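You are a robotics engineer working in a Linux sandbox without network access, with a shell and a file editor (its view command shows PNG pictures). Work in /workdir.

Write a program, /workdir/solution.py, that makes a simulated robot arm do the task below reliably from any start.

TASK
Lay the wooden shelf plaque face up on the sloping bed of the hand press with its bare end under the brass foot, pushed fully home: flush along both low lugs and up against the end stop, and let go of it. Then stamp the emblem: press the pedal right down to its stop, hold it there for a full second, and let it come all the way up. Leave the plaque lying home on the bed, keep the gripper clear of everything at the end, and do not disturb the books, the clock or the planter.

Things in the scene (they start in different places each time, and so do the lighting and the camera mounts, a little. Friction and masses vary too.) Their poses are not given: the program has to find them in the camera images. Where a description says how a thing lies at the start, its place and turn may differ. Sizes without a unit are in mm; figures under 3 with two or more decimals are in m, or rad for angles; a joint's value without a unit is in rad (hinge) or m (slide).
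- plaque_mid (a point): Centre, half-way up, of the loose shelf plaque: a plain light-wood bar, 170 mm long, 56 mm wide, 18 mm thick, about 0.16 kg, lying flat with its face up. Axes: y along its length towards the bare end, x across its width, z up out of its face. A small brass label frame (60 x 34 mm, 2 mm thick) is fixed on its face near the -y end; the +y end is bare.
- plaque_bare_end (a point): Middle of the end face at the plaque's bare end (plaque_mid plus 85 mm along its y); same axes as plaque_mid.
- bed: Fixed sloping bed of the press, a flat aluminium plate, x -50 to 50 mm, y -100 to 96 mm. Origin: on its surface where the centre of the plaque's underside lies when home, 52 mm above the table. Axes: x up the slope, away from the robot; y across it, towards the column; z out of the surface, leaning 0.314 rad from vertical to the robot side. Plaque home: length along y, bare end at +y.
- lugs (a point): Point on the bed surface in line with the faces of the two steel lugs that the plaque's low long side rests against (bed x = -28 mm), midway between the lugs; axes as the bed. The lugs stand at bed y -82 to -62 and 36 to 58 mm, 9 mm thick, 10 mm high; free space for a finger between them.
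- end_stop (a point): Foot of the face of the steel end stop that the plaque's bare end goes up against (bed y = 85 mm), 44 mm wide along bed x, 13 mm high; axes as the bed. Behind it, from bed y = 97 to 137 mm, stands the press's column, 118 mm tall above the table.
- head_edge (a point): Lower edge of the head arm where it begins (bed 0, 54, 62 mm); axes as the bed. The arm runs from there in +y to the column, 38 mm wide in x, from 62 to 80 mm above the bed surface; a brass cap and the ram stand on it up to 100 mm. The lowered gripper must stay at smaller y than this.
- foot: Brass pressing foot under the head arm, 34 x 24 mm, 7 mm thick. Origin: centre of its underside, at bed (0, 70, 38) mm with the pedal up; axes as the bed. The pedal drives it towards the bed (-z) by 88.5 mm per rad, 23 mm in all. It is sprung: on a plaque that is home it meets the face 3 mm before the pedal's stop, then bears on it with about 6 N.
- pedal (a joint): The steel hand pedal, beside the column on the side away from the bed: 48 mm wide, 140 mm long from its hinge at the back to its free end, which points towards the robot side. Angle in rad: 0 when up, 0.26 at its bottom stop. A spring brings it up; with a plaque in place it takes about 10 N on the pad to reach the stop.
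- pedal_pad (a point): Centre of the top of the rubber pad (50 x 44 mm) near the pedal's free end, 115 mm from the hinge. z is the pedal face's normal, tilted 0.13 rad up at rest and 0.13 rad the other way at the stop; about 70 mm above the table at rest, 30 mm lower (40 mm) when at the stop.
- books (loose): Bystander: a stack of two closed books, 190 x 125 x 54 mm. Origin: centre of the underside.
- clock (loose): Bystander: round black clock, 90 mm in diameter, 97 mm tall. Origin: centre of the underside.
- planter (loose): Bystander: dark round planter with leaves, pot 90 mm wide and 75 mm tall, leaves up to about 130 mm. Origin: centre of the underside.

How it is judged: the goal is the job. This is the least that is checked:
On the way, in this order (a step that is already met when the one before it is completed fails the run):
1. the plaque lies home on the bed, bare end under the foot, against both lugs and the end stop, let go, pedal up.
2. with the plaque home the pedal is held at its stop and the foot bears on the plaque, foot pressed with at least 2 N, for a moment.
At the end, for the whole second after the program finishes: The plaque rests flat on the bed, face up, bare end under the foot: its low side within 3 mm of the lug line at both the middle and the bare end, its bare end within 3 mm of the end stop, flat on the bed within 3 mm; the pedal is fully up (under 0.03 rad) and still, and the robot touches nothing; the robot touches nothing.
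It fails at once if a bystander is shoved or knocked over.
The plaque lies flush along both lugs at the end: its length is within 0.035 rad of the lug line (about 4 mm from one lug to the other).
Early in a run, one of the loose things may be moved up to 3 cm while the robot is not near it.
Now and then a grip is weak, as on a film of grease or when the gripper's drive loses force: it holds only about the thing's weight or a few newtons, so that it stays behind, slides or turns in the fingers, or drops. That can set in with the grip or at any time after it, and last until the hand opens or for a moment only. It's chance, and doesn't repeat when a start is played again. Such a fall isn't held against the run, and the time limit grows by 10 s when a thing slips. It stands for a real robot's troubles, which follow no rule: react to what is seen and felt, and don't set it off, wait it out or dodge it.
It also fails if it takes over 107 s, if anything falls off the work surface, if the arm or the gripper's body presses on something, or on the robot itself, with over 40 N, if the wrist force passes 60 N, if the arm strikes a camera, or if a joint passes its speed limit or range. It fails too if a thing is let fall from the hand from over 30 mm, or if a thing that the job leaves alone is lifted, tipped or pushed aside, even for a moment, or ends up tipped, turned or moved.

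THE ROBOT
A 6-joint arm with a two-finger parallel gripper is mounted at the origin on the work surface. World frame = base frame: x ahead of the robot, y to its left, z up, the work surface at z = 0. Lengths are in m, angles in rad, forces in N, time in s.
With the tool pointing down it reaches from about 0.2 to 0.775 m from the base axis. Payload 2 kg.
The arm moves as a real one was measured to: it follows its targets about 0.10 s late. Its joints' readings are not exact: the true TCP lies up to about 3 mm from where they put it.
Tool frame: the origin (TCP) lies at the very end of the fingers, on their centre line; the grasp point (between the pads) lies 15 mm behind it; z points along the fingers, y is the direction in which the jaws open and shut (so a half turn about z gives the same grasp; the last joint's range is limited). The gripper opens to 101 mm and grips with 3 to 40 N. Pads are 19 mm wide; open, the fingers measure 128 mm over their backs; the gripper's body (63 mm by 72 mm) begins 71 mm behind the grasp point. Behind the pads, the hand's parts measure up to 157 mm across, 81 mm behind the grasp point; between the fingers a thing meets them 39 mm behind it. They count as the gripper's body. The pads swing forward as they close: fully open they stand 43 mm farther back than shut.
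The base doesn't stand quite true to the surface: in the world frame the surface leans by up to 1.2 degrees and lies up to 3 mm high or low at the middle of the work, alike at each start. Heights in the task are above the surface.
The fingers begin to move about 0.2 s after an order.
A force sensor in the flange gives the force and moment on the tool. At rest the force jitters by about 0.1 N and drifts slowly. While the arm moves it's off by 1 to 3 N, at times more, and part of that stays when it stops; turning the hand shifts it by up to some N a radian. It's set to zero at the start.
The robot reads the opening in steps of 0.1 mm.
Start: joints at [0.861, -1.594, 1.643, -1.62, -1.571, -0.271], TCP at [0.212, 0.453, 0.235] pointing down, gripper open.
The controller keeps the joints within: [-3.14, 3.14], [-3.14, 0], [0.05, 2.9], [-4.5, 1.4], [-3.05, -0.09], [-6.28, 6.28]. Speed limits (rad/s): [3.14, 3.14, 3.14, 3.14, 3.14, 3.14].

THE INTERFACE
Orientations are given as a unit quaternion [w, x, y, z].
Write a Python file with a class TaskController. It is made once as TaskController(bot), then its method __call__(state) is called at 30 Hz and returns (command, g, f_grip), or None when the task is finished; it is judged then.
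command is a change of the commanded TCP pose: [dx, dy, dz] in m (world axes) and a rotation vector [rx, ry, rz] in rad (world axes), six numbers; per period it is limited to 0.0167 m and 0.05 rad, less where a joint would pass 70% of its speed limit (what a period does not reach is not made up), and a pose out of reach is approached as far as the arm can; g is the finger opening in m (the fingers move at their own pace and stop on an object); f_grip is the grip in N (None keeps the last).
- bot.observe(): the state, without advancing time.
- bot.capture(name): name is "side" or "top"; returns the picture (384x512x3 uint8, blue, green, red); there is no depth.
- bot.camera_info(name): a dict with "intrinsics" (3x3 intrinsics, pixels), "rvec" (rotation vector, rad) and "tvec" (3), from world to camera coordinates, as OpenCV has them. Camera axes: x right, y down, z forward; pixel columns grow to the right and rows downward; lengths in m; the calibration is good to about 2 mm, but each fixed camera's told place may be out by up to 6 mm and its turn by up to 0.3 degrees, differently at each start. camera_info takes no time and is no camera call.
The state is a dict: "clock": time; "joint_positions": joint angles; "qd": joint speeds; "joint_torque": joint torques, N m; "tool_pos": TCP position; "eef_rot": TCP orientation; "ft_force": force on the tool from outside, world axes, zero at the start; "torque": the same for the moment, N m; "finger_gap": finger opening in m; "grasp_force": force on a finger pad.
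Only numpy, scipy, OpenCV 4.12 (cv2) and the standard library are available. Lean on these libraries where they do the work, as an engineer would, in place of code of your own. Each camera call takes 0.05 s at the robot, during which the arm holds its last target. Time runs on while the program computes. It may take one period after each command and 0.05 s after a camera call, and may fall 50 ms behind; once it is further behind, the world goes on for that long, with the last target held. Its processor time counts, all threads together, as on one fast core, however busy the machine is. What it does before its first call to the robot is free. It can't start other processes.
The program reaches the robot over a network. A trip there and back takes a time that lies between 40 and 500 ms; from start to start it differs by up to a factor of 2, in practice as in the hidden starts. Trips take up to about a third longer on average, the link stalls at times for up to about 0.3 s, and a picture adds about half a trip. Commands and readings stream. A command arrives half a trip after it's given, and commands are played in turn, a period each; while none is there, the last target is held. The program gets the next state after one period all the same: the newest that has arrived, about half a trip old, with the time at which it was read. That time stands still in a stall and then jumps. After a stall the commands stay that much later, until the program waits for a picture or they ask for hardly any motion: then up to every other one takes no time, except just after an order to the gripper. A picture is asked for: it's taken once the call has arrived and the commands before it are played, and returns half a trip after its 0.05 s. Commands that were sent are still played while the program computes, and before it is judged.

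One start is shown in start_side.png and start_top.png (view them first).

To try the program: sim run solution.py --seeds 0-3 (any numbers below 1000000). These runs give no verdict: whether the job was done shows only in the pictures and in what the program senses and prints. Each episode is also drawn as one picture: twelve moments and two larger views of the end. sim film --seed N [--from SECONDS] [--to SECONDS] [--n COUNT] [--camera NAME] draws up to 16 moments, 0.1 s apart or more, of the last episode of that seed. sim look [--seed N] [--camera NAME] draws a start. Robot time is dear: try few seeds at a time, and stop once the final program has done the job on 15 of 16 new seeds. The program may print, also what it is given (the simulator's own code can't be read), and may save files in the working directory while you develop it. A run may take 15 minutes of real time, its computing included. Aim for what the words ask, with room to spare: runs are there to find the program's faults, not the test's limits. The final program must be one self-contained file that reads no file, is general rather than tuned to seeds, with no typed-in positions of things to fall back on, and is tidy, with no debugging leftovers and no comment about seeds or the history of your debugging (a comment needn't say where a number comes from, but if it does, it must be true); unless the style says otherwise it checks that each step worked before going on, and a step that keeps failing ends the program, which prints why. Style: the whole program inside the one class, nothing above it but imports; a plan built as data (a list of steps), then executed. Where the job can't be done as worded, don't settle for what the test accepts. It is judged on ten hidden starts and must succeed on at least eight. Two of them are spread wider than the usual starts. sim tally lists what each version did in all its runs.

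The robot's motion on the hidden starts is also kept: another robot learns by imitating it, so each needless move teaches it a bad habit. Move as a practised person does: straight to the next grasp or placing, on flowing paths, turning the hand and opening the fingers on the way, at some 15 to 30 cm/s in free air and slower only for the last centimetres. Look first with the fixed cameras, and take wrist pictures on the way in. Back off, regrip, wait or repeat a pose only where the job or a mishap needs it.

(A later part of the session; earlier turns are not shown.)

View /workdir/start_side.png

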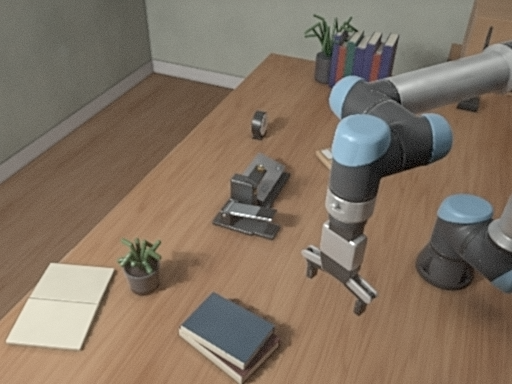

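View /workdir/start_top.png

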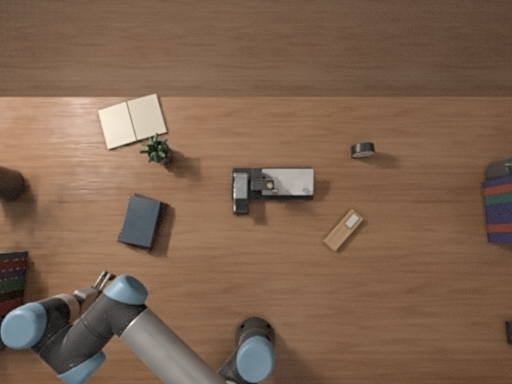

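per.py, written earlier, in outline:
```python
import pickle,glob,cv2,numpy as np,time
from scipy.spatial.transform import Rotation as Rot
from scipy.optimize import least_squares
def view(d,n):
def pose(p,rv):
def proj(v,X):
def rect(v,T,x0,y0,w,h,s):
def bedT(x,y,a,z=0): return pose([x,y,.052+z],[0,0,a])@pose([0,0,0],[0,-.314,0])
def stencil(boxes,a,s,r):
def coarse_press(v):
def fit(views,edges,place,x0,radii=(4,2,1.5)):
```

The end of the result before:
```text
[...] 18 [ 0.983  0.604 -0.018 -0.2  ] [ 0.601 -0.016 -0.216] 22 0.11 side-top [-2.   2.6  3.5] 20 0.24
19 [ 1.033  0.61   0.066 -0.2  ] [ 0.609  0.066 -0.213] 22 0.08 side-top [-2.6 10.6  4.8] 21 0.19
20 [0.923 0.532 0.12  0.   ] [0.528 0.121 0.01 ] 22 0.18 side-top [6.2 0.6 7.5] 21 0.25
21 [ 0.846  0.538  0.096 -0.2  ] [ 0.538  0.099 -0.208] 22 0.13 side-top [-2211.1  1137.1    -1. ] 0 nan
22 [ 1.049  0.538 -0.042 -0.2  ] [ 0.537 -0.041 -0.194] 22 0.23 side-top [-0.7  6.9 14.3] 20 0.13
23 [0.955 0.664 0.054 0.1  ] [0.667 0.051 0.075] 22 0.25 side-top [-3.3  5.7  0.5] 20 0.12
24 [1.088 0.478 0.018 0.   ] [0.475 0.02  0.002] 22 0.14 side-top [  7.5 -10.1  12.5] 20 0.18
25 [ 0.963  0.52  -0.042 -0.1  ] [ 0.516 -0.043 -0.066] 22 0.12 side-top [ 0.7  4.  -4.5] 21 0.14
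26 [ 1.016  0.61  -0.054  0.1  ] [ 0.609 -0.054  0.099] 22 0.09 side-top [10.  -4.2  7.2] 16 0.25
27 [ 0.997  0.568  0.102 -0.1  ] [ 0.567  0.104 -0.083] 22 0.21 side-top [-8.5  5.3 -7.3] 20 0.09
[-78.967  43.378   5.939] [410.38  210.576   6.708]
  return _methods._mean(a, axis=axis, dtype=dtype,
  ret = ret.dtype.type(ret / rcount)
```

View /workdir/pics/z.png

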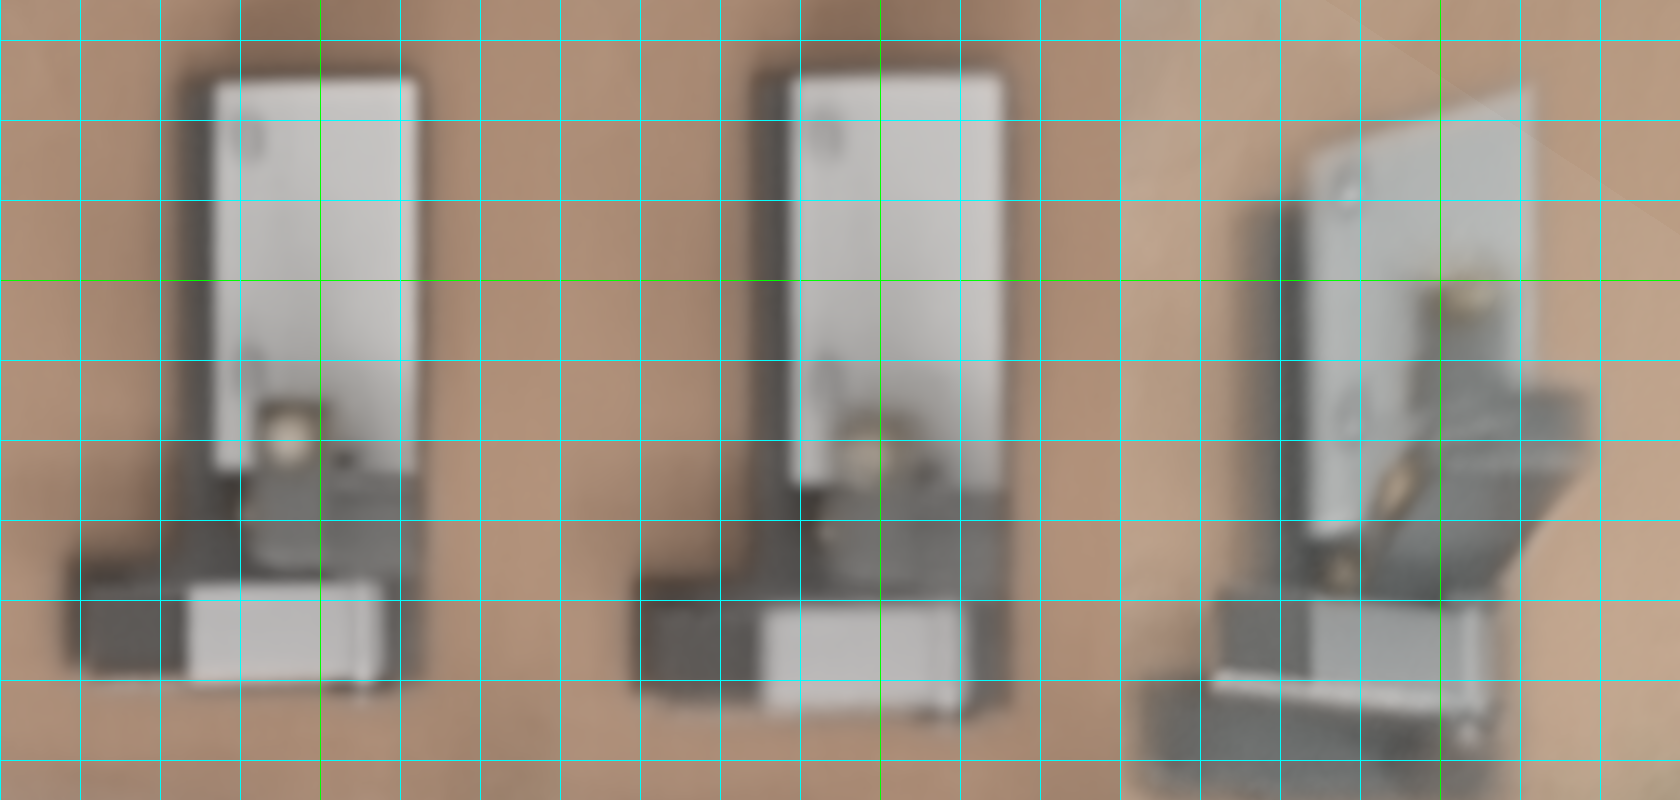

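```bash
cd /workdir; cat > per2.py <<'E'
from per import *
def unit(k):
    k[k>0]/=k[k>0].sum()
    if (k<0).any(): k[k<0]/=-k[k<0].sum()
    return k
def coarse_plaque(v):
    s=.004; im=np.log(rect(v,pose([0,0,.018],[0,0,0]),.15,-.6,175,250,s)+10); best=(-9,)
    g=im[...,1].copy(); w=im[...,0]-im[...,2]
    for a in np.arange(0,2*np.pi,np.pi/24):
        k=unit(stencil([(-.042,.042,-.099,.099,-1),(-.03,.03,-.087,.087,0),(-.026,.026,-.083,.083,1),(-.019,.019,-.08,-.012,0)],a,s,27))
        k2=unit(stencil([(-.026,.026,-.083,.083,-1),(-.019,.019,-.08,-.012,0),(-.012,.012,-.07,-.022,1)],a,s,27))
        sc=np.minimum(np.minimum(cv2.filter2D(g,-1,k),.7*cv2.filter2D(w,-1,k2)),cv2.filter2D(g,-1,k2)*1.5)
        _,m,_,l=cv2.minMaxLoc(sc); best=max(best,(m,.15+l[0]*s,-.6+l[1]*s,a))
    return best
G=(0,1,0)
PL=[((.028,-.08,0),(.028,.08,0),(1,0,0),G),((-.028,-.08,0),(-.028,.08,0),(-1,0,0),G),((-.024,-.085,0),(.024,-.085,0),(0,-1,0),G),((-.024,.085,0),(.024,.085,0),(0,1,0),G)]
ims=[];sm=[]
for i,d in enumerate(D):
    t=view(d,'top');t['n']='top'
    c=coarse_plaque(t); pl=lambda x:pose([x[0],x[1],.018],[0,0,x[2]])
    x,r=fit([t],dict(top=PL),pl,c[1:],(2.5,1.5))
    A=rect(t,pl(x),-.06,-.11,240,440,.0005); ims.append(A)
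    print(i,np.array(c),x,len(r),np.median(abs(r)).round(2),A[260:340,90:150].mean((0,1)).round(),A[100:150,105:135].mean((0,1)).round(),A[:,:20].mean((0,1)).round())
A=np.mean(ims,0); print(A[:,110:130,0].mean(1)[40:230:4].round()); print(A[110:140,:,0].mean(0)[56:186:4].round())
ims=[cv2.resize(a,None,fx=.6,fy=.6) for a in ims+[A,A]]
cv2.imwrite('pics/z.png',np.vstack([np.hstack(ims[i:i+10]) for i in (0,10,20)]))
E
python3 per2.py
```

View /workdir/pics/z.png

```text
0 [ 0.218  0.542 -0.236  0.262] [ 0.535 -0.235  0.282] 10 0.27 [107. 135. 168.] [162. 175. 187.] [ 74.  98. 135.]
1 [0.244 0.642 0.34  4.843] [0.637 0.339 4.824] 14 0.25 [ 88. 111. 152.] [175. 177. 177.] [47. 58. 76.]
2 [ 0.211  0.658 -0.172  4.451] [ 0.651 -0.17   4.46 ] 8 0.06 [ 85. 108. 141.] [142. 142. 144.] [104. 115. 132.]
3 [0.211 0.598 0.184 5.629] [0.608 0.189 5.549] 7 0.06 [ 90. 114. 146.] [135. 135. 140.] [ 90. 110. 138.]
4 [ 0.2    0.446 -0.32   6.152] [ 0.455 -0.319  5.968] 20 0.06 [110. 139. 166.] [167. 175. 182.] [ 76.  99. 133.]
5 [0.231 0.562 0.364 5.629] [0.569 0.359 5.538] 9 0.12 [ 98. 121. 156.] [213. 207. 215.] [67. 75. 91.]
6 [ 0.181  0.55  -0.292  6.021] [ 0.549 -0.288  6.044] 10 0.54 [ 92. 119. 150.] [153. 170. 179.] [ 81. 109. 146.]
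7 [0.245 0.546 0.392 4.712] [ 50.125 -17.433   5.284] 4 0.07 [ 86.  96. 100.] [ 86.  96. 100.] [ 86.  96. 100.]
8 [0.224 0.39  0.396 1.702] [53.558  7.422  1.852] 0 nan [ 52.  72. 105.] [ 52.  72. 105.] [ 50.  71. 104.]
9 [0.264 0.59  0.292 0.131] [0.59  0.292 0.106] 12 0.44 [ 94. 119. 159.] [150. 147. 149.] [ 99. 111. 131.]
10 [0.254 0.654 0.14  0.262] [0.661 0.144 0.168] 9 0.15 [ 82. 106. 142.] [148. 151. 153.] [ 74.  92. 117.]
11 [0.207 0.554 0.396 4.712] [0.563 0.396 4.712] 1 0.0 [ 89. 111. 148.] [113. 109. 105.] [ 98. 109. 121.]
12 [0.229 0.562 0.22  5.629] [0.563 0.223 5.629] 6 0.27 [ 80. 104. 143.] [175. 179. 176.] [ 62.  78. 102.]
13 [0.211 0.542 0.312 0.   ] [ 0.546  0.317 -0.09 ] 12 0.14 [ 97. 117. 152.] [210. 216. 214.] [ 72.  82. 100.]
14 [0.248 0.502 0.376 4.32 ] [0.5   0.375 4.208] 5 0.06 [ 91. 111. 143.] [107. 100.  92.] [106. 111. 123.]
15 [0.217 0.662 0.24  5.76 ] [0.661 0.242 5.728] 11 0.42 [100. 124. 159.] [221. 225. 229.] [63. 76. 92.]
16 [0.263 0.566 0.276 5.629] [ 81.216 105.432  -2.25 ] 0 nan [74. 82. 92.] [74. 82. 92.] [74. 82. 92.]
17 [ 0.19   0.482 -0.344  0.262] [ 0.49  -0.339  0.073] 20 0.11 [106. 135. 163.] [161. 172. 178.] [ 74.  94. 122.]
18 [ 0.202  0.498 -0.28   0.262] [ 0.504 -0.279  0.128] 20 0.09 [101. 128. 158.] [165. 176. 183.] [ 77. 101. 137.]
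19 [0.255 0.582 0.304 0.524] [0.588 0.309 0.482] 12 0.47 [ 93. 117. 154.] [168. 167. 167.] [63. 72. 86.]
20 [ 0.206  0.486 -0.336  1.047] [ 0.489 -0.33   0.948] 20 0.21 [100. 129. 158.] [165. 172. 182.] [ 81. 100. 134.]
21 [0.206 0.582 0.332 5.367] [0.582 0.338 5.471] 9 0.18 [ 95. 119. 157.] [137. 141. 148.] [ 77.  87. 107.]
22 [0.213 0.542 0.196 0.   ] [ 0.542  0.204 -0.044] 9 0.5 [ 97. 121. 158.] [149. 147. 153.] [ 80.  97. 122.]
23 [0.263 0.65  0.272 5.629] [0.653 0.273 5.619] 8 0.31 [ 95. 120. 163.] [146. 145. 146.] [ 81.  99. 132.]
24 [0.255 0.442 0.248 6.152] [0.439 0.25  6.258] 7 0.13 [ 98. 125. 164.] [165. 165. 170.] [ 75.  92. 116.]
25 [ 0.177  0.554 -0.12   4.712] [ 0.55  -0.121  4.622] 7 0.08 [ 83. 102. 132.] [168. 170. 172.] [125. 136. 152.]
26 [0.24  0.59  0.392 4.581] [0.589 0.42  5.004] 5 0.17 [101. 124. 158.] [114. 113. 113.] [117. 129. 147.]
27 [0.27  0.602 0.336 6.152] [0.596 0.336 6.074] 5 0.03 [ 98. 126. 167.] [147. 149. 148.] [85. 90. 99.]
[ 70.  76.  84.  93.  99. 104. 107. 111. 116. 122. 127. 132. 136. 138. 140. 142. 144. 146. 148. 149. 150. 151. 151. 152. 152. 151. 151. 150. 148. 146. 143. 140. 137. 132. 126. 120. 114. 109. 105.
 103. 101. 101. 100. 100. 100.  99.  98.  97.]
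[ 82.  89.  98. 108. 116. 121. 124. 127. 131. 135. 140. 143. 146. 148. 150. 151. 151. 151. 151. 150. 150. 148. 144. 140. 136. 134. 132. 130. 126. 119. 111. 103.  97.]
numpy/_core/fromnumeric.py:3860: RuntimeWarning: Mean of empty slice.
  return _methods._mean(a, axis=axis, dtype=dtype,
numpy/_core/_methods.py:144: RuntimeWarning: invalid value encountered in scalar divide
  ret = ret.dtype.type(ret / rcount)
[ WARN:0@10.128] global loadsave.cpp:1063 imwrite_ Unsupported depth image for selected encoder is fallbacked to CV_8U.
```

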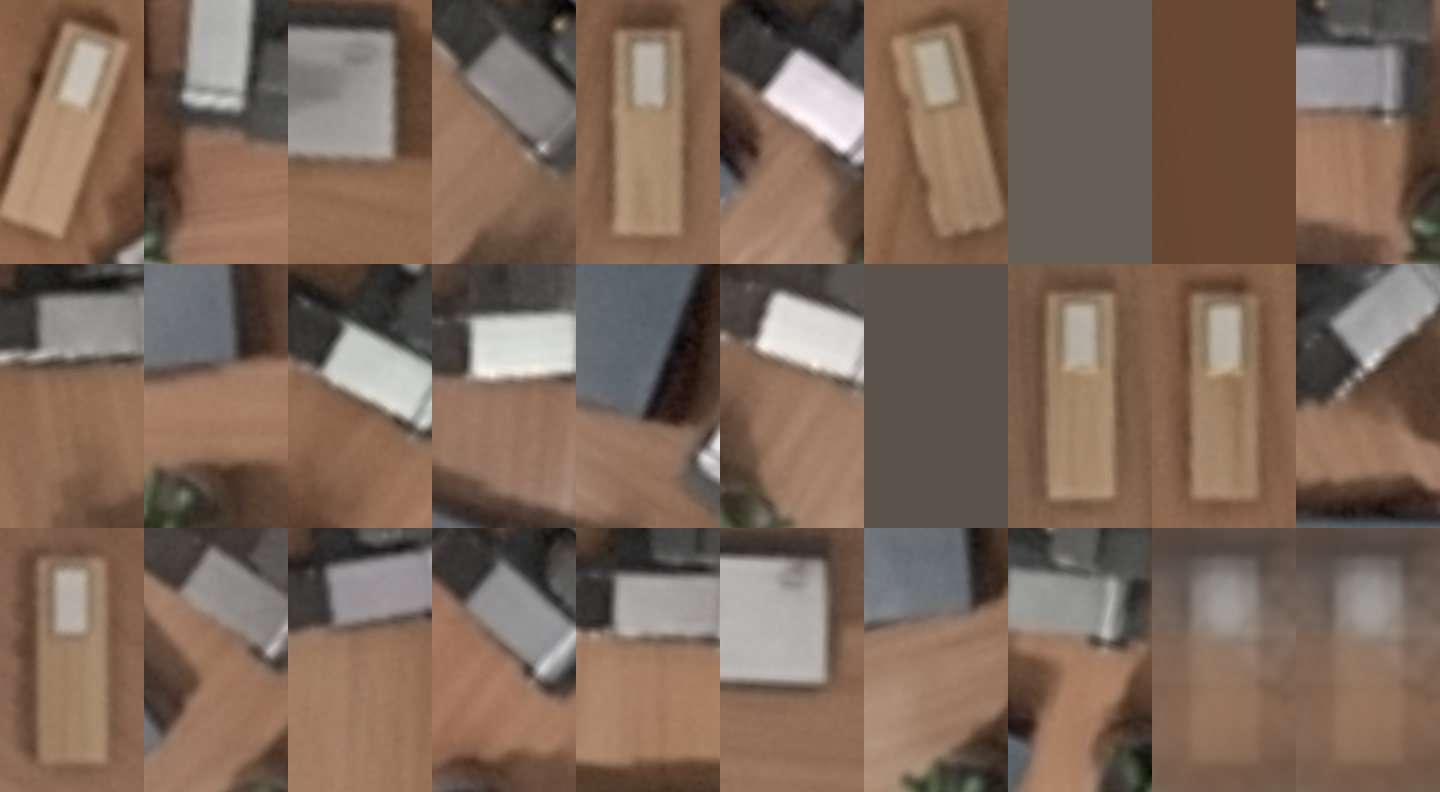

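```bash
cd /workdir; cat > per3.py <<'E'
from per import *
rows=[]
for i in (0,1,5,6,10,13,16,19,20):
    t=view(D[i],'top'); im=rect(t,pose([0,0,.018],[0,0,0]),.2,-.6,150,300,.004)
    L=np.log(cv2.GaussianBlur(im,(0,0),.7)+5); b,g,r=cv2.split(L)
    h=g-r; w=r-b; 
    h0=np.median(h); w0=np.median(w)
    y=(h-h0)+ (h0/w0*-1)*(w-w0)
    bg=np.log(cv2.medianBlur(im[...,1].astype(np.uint8),51)+5.)
    print(h0,w0)
    rows.append(np.vstack([im]+[np.dstack([np.clip(a,0,255)]*3) for a in (128+(h-h0)*800,128+y*1500,128+(g-bg)*300)]))
cv2.imwrite('pics/z.png',np.hstack(rows).astype(np.uint8))
E
python3 per3.py
```

View /workdir/pics/z.png

```text
-0.29131222 0.543453
-0.29520273 0.5234823
-0.26151443 0.4820404
-0.2618749 0.5205505
-0.26587415 0.5096786
-0.26352525 0.47666836
-0.29906678 0.5506189
-0.2637341 0.49658132
-0.27254128 0.47169232
```

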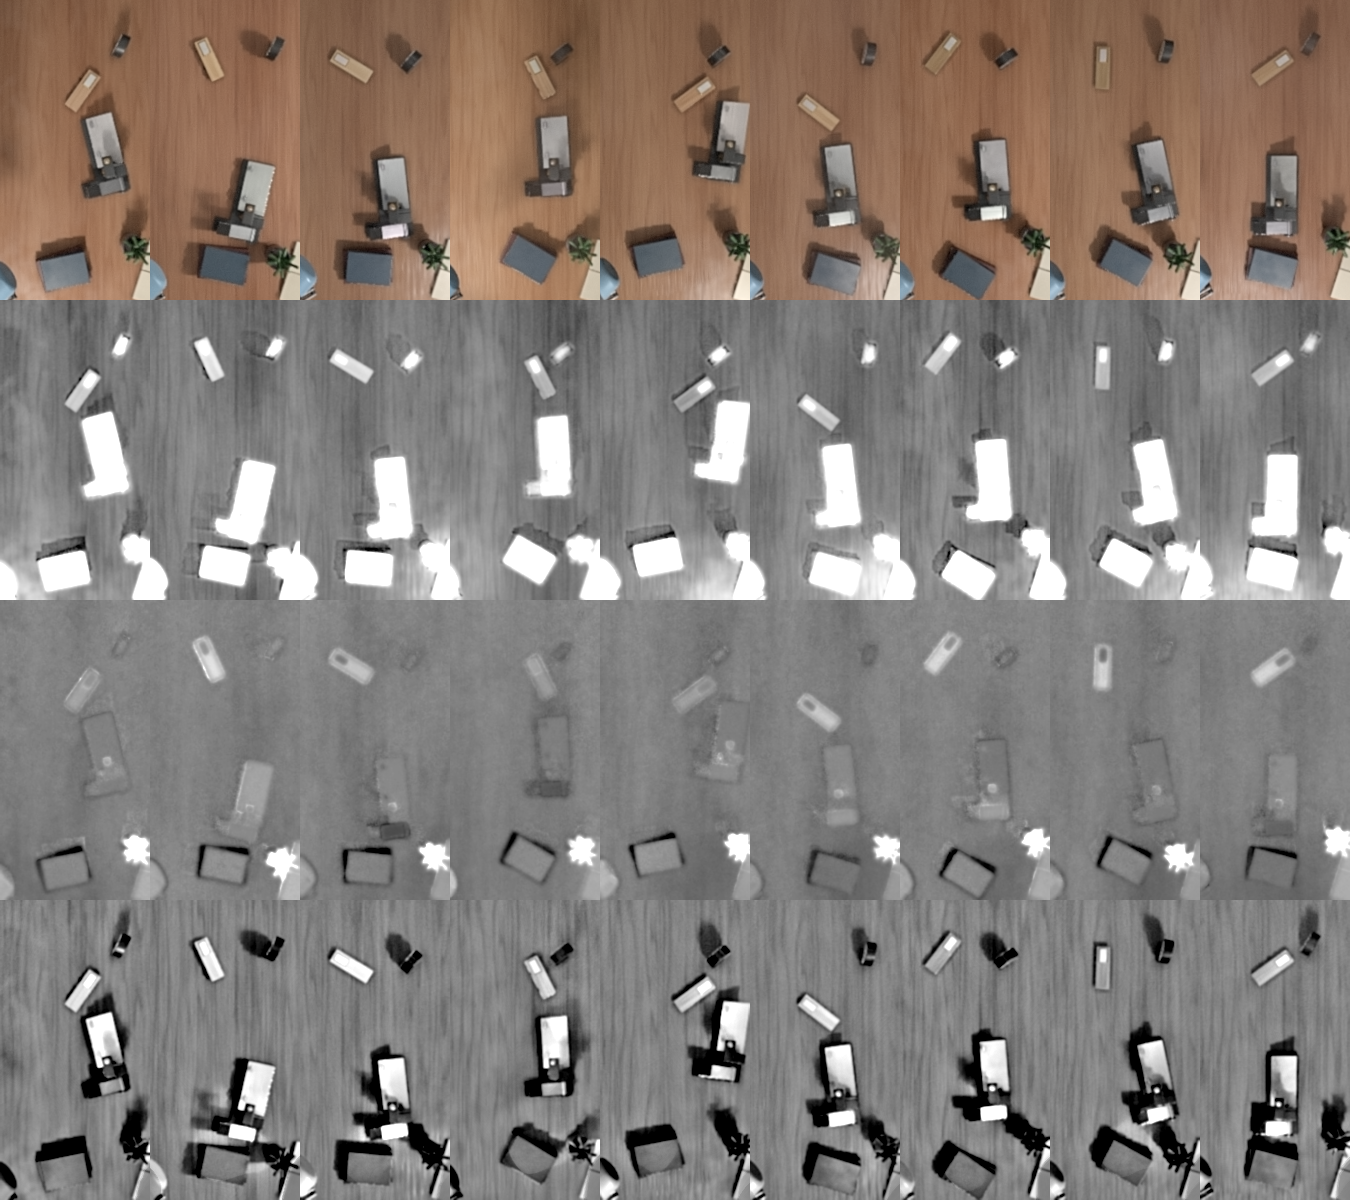

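```bash
cd /workdir; cat > solution.py <<'E'
import cv2
import numpy as np
from scipy.ndimage import gaussian_filter1d
from scipy.optimize import least_squares
from scipy.spatial.transform import Rotation


class TaskController:
    DT = 1 / 30
    SPEED, ACCEL, TURN_RATE = 0.28, 0.7, 1.2
    HALF_W, HALF_L, THICK = 0.028, 0.085, 0.018
    SLOPE, BED_HEIGHT = 0.314, 0.052
    PAD_XY, PAD_UP, PAD_DOWN = (-0.092, 0.176), 0.070, 0.040
    TIP_CLEAR, PAD_SWING = 0.006, 0.0097
    CARRY_GRIP, SEAT_GRIP = 14.0, 6.0

    def __init__(self, bot):
        self.bot = bot
        self.press_stencils = [(a, self.stencil([(-.09, .07, -.125, .23, -1), (-.135, -.07, .12, .23, -1),
                                                 (-.06, .045, -.1, .2, 1), (-.11, 0, .15, .2, 1)], a, .006, 45),
                                self.stencil([(-.062, .06, -.115, .135, -1), (-.045, .045, -.098, .06, 1)], a, .006, 25))
                               for a in np.arange(-1.5, 1.51, 0.1)]
        self.plaque_stencils = [(a, self.stencil([(-.044, .044, -.101, .101, -1), (-.03, .03, -.087, .087, 0),
                                                  (-.026, .026, -.083, .083, 1)], a, .004, 28))
                                for a in np.arange(0, np.pi, np.pi / 30)]
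        self.plan = [
            ("survey", self.survey, None),
            ("approach", self.approach, "recover"),
            ("grasp", self.grasp, "recover"),
            ("carry", self.carry, "recover"),
            ("seat", self.seat, "recover"),
            ("release", self.release, "recover"),
            ("stamp", self.stamp, "stamp"),
            ("withdraw", self.withdraw, "recover"),
        ]
        self.state = bot.observe()
        self.pos = np.array(self.state["tool_pos"], float)
        self.rot = Rotation.from_quat(self.state["eef_rot"], scalar_first=True)
        self.opening, self.grip = self.state["finger_gap"], self.CARRY_GRIP
        self.shift = np.zeros(3)
        self.commands = self.execute()

    def __call__(self, state):
        self.state = state
        target = next(self.commands, None)
        if target is None:
            return None
        pos, rot = target
        command = np.r_[pos - self.pos, (rot * self.rot.inv()).as_rotvec()]
        self.pos, self.rot = pos, rot
        return command, self.opening, self.grip

    def execute(self):
        for name, step, _ in self.plan:
            self.step = name
            fault = yield from step()
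            print(name, self.state["clock"], fault)
            if fault:
                return

    # ---- steps
    def survey(self):
        top, side = self.look("top"), self.look("side")
        fault = self.find_press(top, side) or self.find_plaque(top)
        yield from ()
        return fault

    def approach(self):
        centre = self.plaque[:3, 3]
        ray = centre[:2] - self.nadir
        aside = np.array([ray[1], -ray[0], 0]) / np.linalg.norm(ray)
        aside *= -np.sign(aside[0])
        spot = centre + 0.11 * aside + [0, 0, 0.12]
        self.choose_grasp()
        over = (self.pos + spot) / 2
        over[2] = self.pos[2]
        yield from self.travel([(over, 1), spot], self.grasp_rot)
        return self.find_plaque(self.look("top"))

    def grasp(self):
        self.choose_grasp()
        up = self.plaque[:3, 2]
        yield from self.travel([(self.grasp_pos + 0.115 * up, 0.07), self.grasp_pos], self.grasp_rot, turn=(0, 0.6))
        self.opening, self.grip = 0.0, self.CARRY_GRIP
        start = self.state["clock"]
        while self.state["grasp_force"] < 0.6 * self.grip and self.state["clock"] < start + 2:
            yield from self.hold(1)
        return None if self.holding() else "the fingers missed the plaque"

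    def carry(self):
        lift = self.pos.copy()
        lift[2] = 0.12
        rot = self.hand_rot(self.bed)
        gate = self.on_bed(0.011, -0.075, 0.05)
        gate[2] = 0.12
        yield from self.travel([(lift, 0.04), (gate, 0.06), (self.on_bed(0.011, -0.042, 0.012), 0.015),
                                self.on_bed(0.011, -0.025, 0.007)], rot, turn=(0.22, 0.85))

    def seat(self):
        x, y, z = self.bed[:3, :3].T
        self.grip = self.SEAT_GRIP
        for name, direction, reach in (("bed", -z, 0.016), ("lugs", -x, 0.025), ("end stop", y, 0.042)):
            self.step = name
            touch = yield from self.feel(direction, reach, 3.5, 0.015, 0.003)
            if touch is None:
                return "no " + name
            print(name, (self.bed[:3, :3].T @ (touch - self.on_bed(0, 0, 0)) * 1000).round(1))
            yield from self.hold(15)
            yield from self.travel([self.pos + direction * ((touch - self.pos) @ direction - 0.0003)])
            yield from self.hold(12)

    def release(self):
        self.opening = 0.074
        while self.state["finger_gap"] < 0.064:
            yield from self.hold(1)
        z = self.bed[:3, 2]
        self.pedal_rot = self.hand_rot(self.press @ self.pose([0, 0, 0], [0, -0.13, 0]))
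        yield from self.travel([(self.pos + 0.07 * z, 0.04), (self.on_press(-0.11, 0.04, 0.135), 0.06),
                                (self.on_press(-0.1, self.PAD_XY[1], 0.125), 0.05), self.on_press(*self.PAD_XY, self.PAD_UP + 0.015)],
                               self.pedal_rot, fingers=(0.2, 0.0))
        self.look("top"), self.look("side")

    def stamp(self):
        down = np.array([0, 0, -1.0])
        rest = self.state["ft_force"].copy()
        yield from self.travel([self.on_press(*self.PAD_XY, self.PAD_DOWN + 0.006)], speed=0.06)
        touch = yield from self.feel(down, 0.014, 16, 0.004, 0.001, rest)
        print("stop", touch, self.pos)
        yield from self.hold(45)

    def withdraw(self):
        yield from self.travel([self.on_press(*self.PAD_XY, self.PAD_UP + 0.05)], speed=0.12)
        self.look("top"), self.look("side")

    def choose_grasp(self):
        self.offset, self.opening = 0.0, 0.082
        self.flip = 1
        if (self.hand_rot(self.plaque) * self.rot.inv()).magnitude() > np.pi / 2:
            self.flip = -1
        self.grasp_rot = self.hand_rot(self.plaque)
        self.grasp_pos = self.apply(self.plaque, [0, self.offset, self.TIP_CLEAR - self.PAD_SWING])

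    def holding(self):
        return abs(self.state["finger_gap"] - 2 * self.HALF_W) < 0.005

    # ---- motion
    def hold(self, periods):
        for _ in range(periods):
            yield self.pos, self.rot

    def travel(self, route, rot=None, turn=(0, 1), speed=SPEED, fingers=None):
        corners = [self.pos] + [c for c, _ in route[:-1]] + [route[-1]]
        points = [self.pos]
        t = np.linspace(0, 1, 16)[:, None]
        for i, (corner, blend) in enumerate(route[:-1]):
            before, after = points[-1] - corner, corners[i + 2] - corner
            share = 1 if i == len(route) - 2 else 0.6
            a = before * min(1, blend / (np.linalg.norm(before) + 1e-9))
            b = after * min(share, blend / (np.linalg.norm(after) + 1e-9))
            points.extend(corner + (1 - t) ** 2 * a + t ** 2 * b)
        points = np.array(points + [route[-1]])
        arc = np.r_[0, np.cumsum(np.linalg.norm(np.diff(points, axis=0), axis=1) + 1e-9)]
        s = np.linspace(0, arc[-1], 200)
        start, spin = self.rot, np.zeros(3) if rot is None else (rot * self.rot.inv()).as_rotvec()
        turned = gaussian_filter1d(np.clip((s / s[-1] - turn[0]) / (turn[1] - turn[0]), 0, 1), 6, mode="nearest")
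        turned = (turned - turned[0]) / (turned[-1] - turned[0])
        middle = (s[1:] + s[:-1]) / 2
        pace = np.minimum(speed, np.sqrt(2 * self.ACCEL * np.minimum(middle, 0.6 * (s[-1] - middle))))
        clock = np.r_[0, np.cumsum(np.maximum(np.diff(s) / pace, np.diff(turned) * np.linalg.norm(spin) / self.TURN_RATE))]
        ticks = np.arange(-1, np.ceil(clock[-1] / self.DT) + 2) * self.DT
        along = np.interp(ticks, clock, s)
        poses = np.column_stack([np.interp(along, arc, c) for c in points.T] + [np.interp(along, s, turned)])
        poses = gaussian_filter1d(poses, 1.2, axis=0, mode="nearest", radius=2)
        poses[-1] = [*points[-1], 1]
        for done, pose in zip(along[1:] / s[-1], poses[1:]):
            if fingers and done >= fingers[0]:
                self.opening = fingers[1]
            yield pose[:3], Rotation.from_rotvec(spin * pose[3]) * start

    def feel(self, direction, reach, force, speed, lead, rest=None):
        end = self.pos @ direction + reach
        while rest is None:
            if (self.pos - self.state["tool_pos"]) @ direction < lead:
                rest = self.state["ft_force"].copy()
            else:
                yield from self.hold(1)
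        while (rest - self.state["ft_force"]) @ direction < force:
            reached = self.state["tool_pos"] @ direction
            if reached > end - 0.0005:
                return None
            step = np.clip(min(reached + lead, end) - self.pos @ direction, 0, speed * self.DT)
            yield self.pos + step * direction, self.rot
        return self.state["tool_pos"].copy()

    # ---- geometry
    @staticmethod
    def pose(position, rotvec):
        matrix = np.eye(4)
        matrix[:3, :3], matrix[:3, 3] = cv2.Rodrigues(np.array(rotvec, float))[0], position
        return matrix

    @staticmethod
    def apply(pose, points):
        return np.asarray(points) @ pose[:3, :3].T + pose[:3, 3]

    def bed_pose(self, x, y, yaw):
        return self.pose([x, y, self.BED_HEIGHT], [0, 0, yaw]) @ self.pose([0, 0, 0], [0, -self.SLOPE, 0])

    def hand_rot(self, frame):
        x, y, z = frame[:3, :3].T
        return Rotation.from_matrix(np.column_stack([self.flip * y, self.flip * x, -z]))

    def on_bed(self, x, y, z):
        return self.apply(self.bed, [x, y + self.offset, z + self.TIP_CLEAR - self.PAD_SWING])

    def on_press(self, x, y, z):
        return self.apply(self.press, [x, y, z])

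    # ---- vision
    def look(self, name):
        image = self.bot.capture(name).astype(np.float32)
        info = self.bot.camera_info(name)
        turn = cv2.Rodrigues(np.array(info["rvec"], float))[0]
        return {"image": image, "matrix": info["intrinsics"] @ np.c_[turn, info["tvec"]], "eye": -turn.T @ info["tvec"]}

    @staticmethod
    def project(view, points):
        pixels = points @ view["matrix"][:, :3].T + view["matrix"][:, 3]
        return pixels[..., :2] / pixels[..., 2:]

    @staticmethod
    def flatten(view, image, origin, cell, size):
        grid = np.array([[cell, 0, origin[0]], [0, cell, origin[1]], [0, 0, origin[2]], [0, 0, 1]])
        return cv2.warpPerspective(image, view["matrix"] @ grid, size, flags=cv2.INTER_LINEAR | cv2.WARP_INVERSE_MAP,
                                   borderMode=cv2.BORDER_REPLICATE)

    @staticmethod
    def stencil(boxes, yaw, cell, radius):
        x, y = np.meshgrid(*[np.arange(-radius, radius + 1) * cell] * 2)
        u, v = np.cos(yaw) * x + np.sin(yaw) * y, np.cos(yaw) * y - np.sin(yaw) * x
        kernel = np.zeros(x.shape, np.float32)
        for u0, u1, v0, v1, sign in boxes:
            kernel[(u >= u0) & (u <= u1) & (v >= v0) & (v <= v1)] = sign
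        return (kernel > 0) / np.float32((kernel > 0).sum()) - (kernel < 0) / np.float32((kernel < 0).sum())

    def fit_edges(self, view, channel, edges, place, guess, radii, contrast):
        params = np.array(guess, float)
        for radius in radii:
            frame, rows = place(params), []
            offsets = np.arange(-radius - 0.5, radius + 0.51, 0.125)
            for a, b, z in edges:
                a, b = np.r_[a, z], np.r_[b, z]
                pieces = max(1, int(np.linalg.norm(b - a) / 0.018))
                points = np.linspace(a, b, 5 * pieces)
                pixels = self.project(view, self.apply(frame, points))
                du, dv = pixels[-1] - pixels[0]
                normal = np.array([-dv, du]) / np.hypot(du, dv)
                taps = (pixels[:, None] + offsets[:, None] * normal).astype(np.float32)
                profiles = cv2.remap(channel, taps, None, cv2.INTER_CUBIC).reshape(pieces, 5, -1).mean(1)
                for point, pixel, fall in zip(points[2::5], pixels[2::5], profiles[:, :-8] - profiles[:, 8:]):
                    k = fall.argmax()
                    if fall[k] > contrast and 0 < k < len(fall) - 1:
                        rows.append([*point, *normal, pixel @ normal + offsets[k + 4]])
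            if len(rows) < 8:
                return params, 0
            rows = np.array(rows)
            fit = least_squares(lambda p: (self.project(view, self.apply(place(p), rows[:, :3])) * rows[:, 3:5]).sum(1) - rows[:, 5],
                                params, loss="soft_l1", f_scale=0.2, x_scale=0.01, ftol=1e-4, max_nfev=20)
            params = fit.x
        return params, int((np.abs(fit.fun) < 0.5).sum())

    def find_press(self, top, side):
        origin, cell = np.array([0.1, -0.6, 0.05]), 0.006
        blue, _, red = cv2.split(np.log(self.flatten(top, top["image"], origin, cell, (140, 200)) + 8))
        grey = np.clip(1 - np.abs(red - blue) / 0.45, 0, 1)
        best = (-1,)
        for yaw, outline, plate in self.press_stencils:
            _, score, _, at = cv2.minMaxLoc(cv2.filter2D(grey, -1, outline) + 0.5 * np.minimum(cv2.filter2D(blue, -1, plate), 1))
            best = max(best, (score, *(origin[:2] + cell * np.array(at)), yaw))
        edges = [((.05, -.095), (.05, .06), 0), ((-.05, .09), (-.05, -.095), 0), ((-.045, -.1), (.045, -.1), 0)]
        place = lambda p: self.bed_pose(*p)
        seen, support = self.fit_edges(top, top["image"][..., 0].copy(), edges, place, best[1:], (4, 2, 1.5), 4)
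        if best[0] < 0.5 or support < 12:
            return "the press is not in view"
        second, support2 = self.fit_edges(side, side["image"][..., 0].copy(), edges, place, seen, (6, 3, 1.5), 3)
        print("press", seen.round(4), support, ((second - seen) * 1000).round(1), support2)
        if support2 >= 12 and np.all(np.abs(second - seen) < [0.022, 0.025, 0.03]):
            self.shift[:2] = (second - seen)[:2] * [0.5, 0.35]
        self.nadir = top["eye"][:2]
        self.press = self.pose(np.r_[seen[:2], 0] + self.shift, [0, 0, seen[2]])
        self.bed = self.bed_pose(*self.press[:2, 3], seen[2])

    def colours(self, view):
        blue, green, red = cv2.split(np.log(cv2.GaussianBlur(view["image"], (0, 0), 0.6) + 5))
        table = [self.flatten(view, c, (0.2, -0.5, 0), 0.01, (60, 100)) for c in (red - blue, red - green)]
        warmth = (red - blue) / np.median(table[0])
        yellow = warmth * np.median(table[1]) - (red - green)
        light = green - np.log(cv2.medianBlur(view["image"][..., 1].astype(np.uint8), 61) + np.float32(5))
        wood = np.clip((warmth - 0.35) / 0.25, 0, 1) * (red - green > 0.08)
        return warmth, (wood * (np.clip(yellow / 0.04, 0, 1) + 0.5 * np.clip(light / 0.25, 0, 1))).astype(np.float32)

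    def find_plaque(self, top):
        warmth, pale = self.colours(top)
        origin, cell = np.array([0.15, -0.65, self.THICK]), 0.004
        flat = self.flatten(top, pale, origin, cell, (180, 270))
        best = (-1,)
        for yaw, outline in self.plaque_stencils:
            _, score, _, at = cv2.minMaxLoc(cv2.filter2D(flat, -1, outline))
            best = max(best, (score, *(origin[:2] + cell * np.array(at)), yaw))
        w, l, h = self.HALF_W, self.HALF_L, self.THICK
        edges = [((w, -.08), (w, .08), h), ((-w, .08), (-w, -.08), h), ((-.022, -l), (.022, -l), h), ((.022, l), (-.022, l), h)]
        place = lambda p: self.pose([p[0], p[1], 0], [0, 0, p[2]])
        seen, support = self.fit_edges(top, top["image"][..., 1].copy(), edges, place, best[1:], (2.5, 1.5), 4)
        ends = [self.sample(top, warmth, place(seen), (-.008, .008), span).mean() for span in ((-.065, -.03), (.03, .065))]
        if ends[0] > ends[1]:
            seen[2] += np.pi
        print("plaque", np.round(best, 3), seen.round(4), support, np.round(ends, 2))
        self.plaque = place(seen)
        self.plaque[:3, 3] += self.shift

    def sample(self, view, channel, frame, xs, ys):
        x, y = np.meshgrid(np.linspace(*xs, 5), np.linspace(*ys, 10))
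        pixels = self.project(view, self.apply(frame, np.dstack([x, y, np.full_like(x, self.THICK)])))
        return cv2.remap(channel, pixels.astype(np.float32), None, cv2.INTER_LINEAR)
E
cat > wrap.txt <<'E'

import pickle, glob, time
_Base=TaskController
class _Bot:
    def __init__(s,b,o): s.b=b; s.o=o
    def observe(s): return s.b.observe()
    def camera_info(s,n): return s.b.camera_info(n)
    def capture(s,n):
        im=s.b.capture(n); s.o.ims.append((getattr(s.o,'step',''),n,im,s.b.camera_info(n),s.o.state,s.o.pos,s.o.rot)); return im
class TaskController(_Base):
    def __init__(s,bot):
        s.ims=[]; s.log=[]; s.fn='runs/r%03d.pkl'%len(glob.glob('runs/*')); print(s.fn); s.last=None
        super().__init__(_Bot(bot,s))
    def __call__(s,st):
        r=super().__call__(st)
        s.log.append((getattr(s,'step',''),st['clock'],*s.pos,*st['tool_pos'],*st['ft_force'],st['finger_gap'],st['grasp_force'],s.opening,s.grip,*st['torque']))
        if r is None or s.step!=s.last or (np.linalg.norm(st['ft_force'])>32 and len(s.log)%3==0):
            s.last=s.step
            pickle.dump(dict(log=s.log,ims=s.ims,bed=getattr(s,'bed',None),plaque=getattr(s,'plaque',None),shift=s.shift),open(s.fn,'wb'))
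        return r
E
mkdir -p runs; cat > go.sh <<'E'
cat solution.py wrap.txt > dev.py; sim run dev.py --seeds $1
E
cat > off.py <<'E'
import pickle,glob,time,numpy as np,cv2,sys
cv2.setNumThreads(1)
from solution import TaskController
class Bot:
    def __init__(s,d): s.d=d
    def observe(s): return dict(tool_pos=np.array([.21,.45,.235]),eef_rot=[0,.844,.536,0],finger_gap=.1,clock=0,ft_force=np.zeros(3),grasp_force=0)
    def capture(s,n): return s.d[n]
    def camera_info(s,n): return s.d[n+'_i']
if __name__=='__main__':
  for i,f in enumerate(sorted(glob.glob('data/g*.pkl'))):
    c=TaskController(Bot(pickle.load(open(f,'rb')))); t=time.process_time(); r=list(c.survey()); print(i,round(time.process_time()-t,3))
E
python3 off.py
```

```text
press [ 0.6083 -0.0387 -0.2402] 22 [-11.6  11.6  -1.1] 19
plaque [ 0.54   0.526 -0.238  0.628] [ 0.5288 -0.2389  0.6151] 20 [0.2  0.75]
0 0.275
press [0.6137 0.1488 0.2275] 18 [  4.1 -10.   -7.2] 16
plaque [ 0.713  0.426 -0.35   2.409] [ 0.4273 -0.361   5.7169] 8 [0.82 0.5 ]
1 0.278
press [ 0.6267 -0.0864 -0.2034] 23 [-1.   9.2  6.2] 18
plaque [ 0.66   0.422 -0.194  2.513] [ 0.4206 -0.1921  5.5994] 20 [0.78 0.23]
2 0.247
press [ 0.6154 -0.0312  0.0415] 23 [ 0.6 -1.5 15.3] 13
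plaque [ 0.694  0.402 -0.242  1.99 ] [ 0.3962 -0.2413  1.9284] 0 [0.79 1.02]
3 0.29
press [ 0.577  -0.0325 -0.2123] 23 [-2.   4.3  5.2] 21
plaque [ 0.766  0.454 -0.318  2.827] [ 0.4554 -0.3188  5.9665] 20 [0.8  0.21]
4 0.261
press [ 0.5651  0.1321 -0.1109] 23 [-0.5  6.4  5.1] 19
plaque [ 0.766  0.402 -0.338  2.094] [ 0.4041 -0.3372  5.2578] 20 [0.72 0.28]
5 0.247
press [ 0.6115 -0.0299 -0.0596] 23 [1.9 0.8 6.9] 20
plaque [ 0.601  0.558 -0.294  2.618] [ 0.5591 -0.2924  5.8109] 16 [0.82 0.32]
6 0.253
press [ 0.4815 -0.0059 -0.135 ] 23 [-0.7  7.5  3.9] 22
plaque [ 0.836  0.434 -0.282  0.419] [ 0.4345 -0.2812  0.4275] 20 [0.2  0.89]
7 0.25
press [ 0.5077 -0.0714 -0.2324] 23 [12.4  1.4  5.8] 21
plaque [ 0.601  0.43  -0.338  2.618] [ 0.431  -0.3388  5.7258] 20 [0.76 0.27]
8 0.26
press [0.6067 0.0606 0.1463] 23 [-2.6 -3.5 -3.2] 22
plaque [ 0.699  0.41  -0.354  2.723] [ 0.4085 -0.3528  5.8705] 20 [0.88 0.27]
9 0.275
press [ 0.7194 -0.0883  0.1345] 23 [-7.5 12.4 29.4] 10
plaque [ 0.568  0.578 -0.226  0.942] [ 0.5766 -0.2241  0.9356] 20 [0.23 0.97]
10 0.336
press [ 0.5777  0.0448 -0.1783] 23 [-4.4 14.5  1.8] 22
plaque [ 0.729  0.406 -0.394  0.524] [ 0.4082 -0.3933  0.5629] 20 [0.32 0.95]
11 0.323
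press [ 0.551   0.0103 -0.162 ] 23 [ 5.  -2.6 14.3] 18
plaque [ 0.677  0.53  -0.286  2.513] [ 0.53   -0.2931  5.8275] 8 [0.81 0.49]
12 0.235
press [ 0.5544  0.0813 -0.1233] 23 [-12.1  -4.7  12.5] 21
plaque [ 0.861  0.474 -0.15   2.199] [ 0.4731 -0.1509  5.3726] 20 [0.88 0.29]
13 0.314
press [0.5266 0.098  0.1842] 23 [  8.  -13.2  15.3] 16
plaque [ 0.663  0.334 -0.378  0.   ] [ 0.334  -0.378   3.1416] 0 [1.05 0.89]
14 0.306
press [ 0.6216  0.0037 -0.2289] 23 [-6.4  5.   0.4] 19
plaque [ 0.806  0.518 -0.274  2.932] [ 0.5202 -0.2743  6.0764] 20 [0.81 0.22]
15 0.327
press [ 0.5673  0.0607 -0.0761] 23 [9.5 1.8 3.3] 19
plaque [ 0.639  0.37  -0.374  1.047] [ 0.37   -0.374   4.1888] 0 [0.89 0.84]
16 0.316
press [ 0.5703  0.0881 -0.0647] 23 [  8.  -11.2   8.6] 20
plaque [ 0.81   0.49  -0.338  0.   ] [ 0.4897 -0.3392  0.0706] 20 [0.27 0.95]
17 0.325
press [ 0.6011 -0.0165 -0.2178] 23 [-2.   2.6  7.1] 16
plaque [ 0.712  0.502 -0.278  0.105] [ 0.504  -0.2789  0.127 ] 20 [0.24 0.84]
18 0.318
press [ 0.6094  0.0659 -0.2133] 23 [-2.3 11.   3. ] 17
plaque [ 0.649  0.406 -0.326  0.   ] [ 0.4095 -0.3306  0.0317] 20 [0.26 0.93]
19 0.324
press [0.5276 0.1211 0.0123] 23 [6.3 0.9 6.5] 22
plaque [ 0.73   0.49  -0.33   0.942] [ 0.4889 -0.3303  0.9431] 20 [0.23 0.93]
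20 0.318
press [ 0.5376  0.0994 -0.2079] 23 [-14.7   1.9   3.6] 23
plaque [ 0.639  0.458 -0.206  2.618] [ 0.4608 -0.2018  5.7447] 20 [0.89 0.27]
21 0.329
press [ 0.537  -0.0408 -0.1938] 20 [-0.6  6.9 14.2] 23
plaque [ 0.77   0.542 -0.342  2.723] [ 0.5417 -0.3428  5.8305] 20 [0.89 0.26]
22 0.329
press [0.6666 0.0509 0.0765] 23 [-3.4  5.7  2.2] 23
plaque [ 0.849  0.514 -0.254  0.733] [ 0.5136 -0.2561  0.746 ] 20 [0.23 0.82]
23 0.329
press [0.4746 0.0195 0.0017] 23 [  7.6 -11.6   8.7] 19
plaque [ 0.737  0.346 -0.25   2.513] [ 0.3455 -0.2464  5.64  ] 20 [0.86 0.23]
24 0.321
press [ 0.5163 -0.0428 -0.0662] 23 [ 0.6  3.2 -3.1] 20
plaque [ 0.603  0.426 -0.314  0.314] [ 0.4261 -0.314   0.3359] 20 [0.34 0.88]
25 0.329
press [ 0.6088 -0.0544  0.0996] 23 [ 9.3 -1.2 -1.4] 12
plaque [ 0.646  0.394 -0.258  2.409] [ 0.3924 -0.2574  5.521 ] 20 [0.84 0.23]
26 0.323
press [ 0.5666  0.1035 -0.0809] 23 [-8.5  5.9 -9.1] 19
plaque [ 0.763  0.51  -0.37   2.409] [ 0.5125 -0.3809  5.7517] 9 [0.72 0.42]
27 0.335
```

```bash
cd /workdir; cat > t.py <<'E'
from off import *
F=sorted(glob.glob('data/g*.pkl'));out=[]
for i in (1,3,12,14,16,27):
    c=TaskController(Bot(pickle.load(open(F[i],'rb'))));v=c.look('top');w,p=c.colours(v)
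    fl=c.flatten(v,p,(.15,-.65,.018),.004,(180,270));out.append(fl*170)
    print(np.round([cv2.filter2D(fl,-1,k).max() for a,k in c.plaque_stencils],2))
cv2.imwrite('pics/z.png',np.hstack(out).astype(np.uint8))
E
python3 t.py
```

View /workdir/pics/z.png

```text
[0.71 0.63 0.56 0.48 0.4  0.38 0.38 0.38 0.38 0.38 0.38 0.38 0.38 0.37
 0.38 0.39 0.38 0.38 0.43 0.5  0.57 0.65 0.7  0.71 0.66 0.65 0.68 0.66
 0.66 0.7 ]
[0.47 0.38 0.36 0.38 0.37 0.36 0.36 0.35 0.36 0.35 0.34 0.33 0.34 0.36
 0.4  0.48 0.52 0.6  0.66 0.69 0.69 0.65 0.69 0.68 0.63 0.68 0.69 0.65
 0.59 0.52]
[0.63 0.61 0.57 0.51 0.44 0.39 0.34 0.31 0.3  0.31 0.31 0.32 0.32 0.31
 0.31 0.31 0.31 0.31 0.32 0.37 0.45 0.53 0.6  0.65 0.68 0.67 0.67 0.67
 0.65 0.6 ]
[0.66 0.61 0.6  0.63 0.64 0.62 0.64 0.65 0.62 0.56 0.48 0.42 0.38 0.34
 0.33 0.32 0.31 0.31 0.32 0.32 0.33 0.33 0.33 0.33 0.34 0.38 0.43 0.49
 0.55 0.61]
[0.47 0.52 0.58 0.61 0.58 0.54 0.6  0.61 0.58 0.64 0.64 0.59 0.53 0.44
 0.38 0.33 0.31 0.3  0.29 0.28 0.29 0.29 0.28 0.28 0.29 0.29 0.31 0.31
 0.34 0.39]
[0.72 0.65 0.58 0.5  0.43 0.38 0.37 0.36 0.37 0.37 0.37 0.37 0.38 0.38
 0.38 0.4  0.38 0.38 0.45 0.53 0.6  0.68 0.73 0.76 0.73 0.67 0.68 0.64
 0.64 0.69]
```

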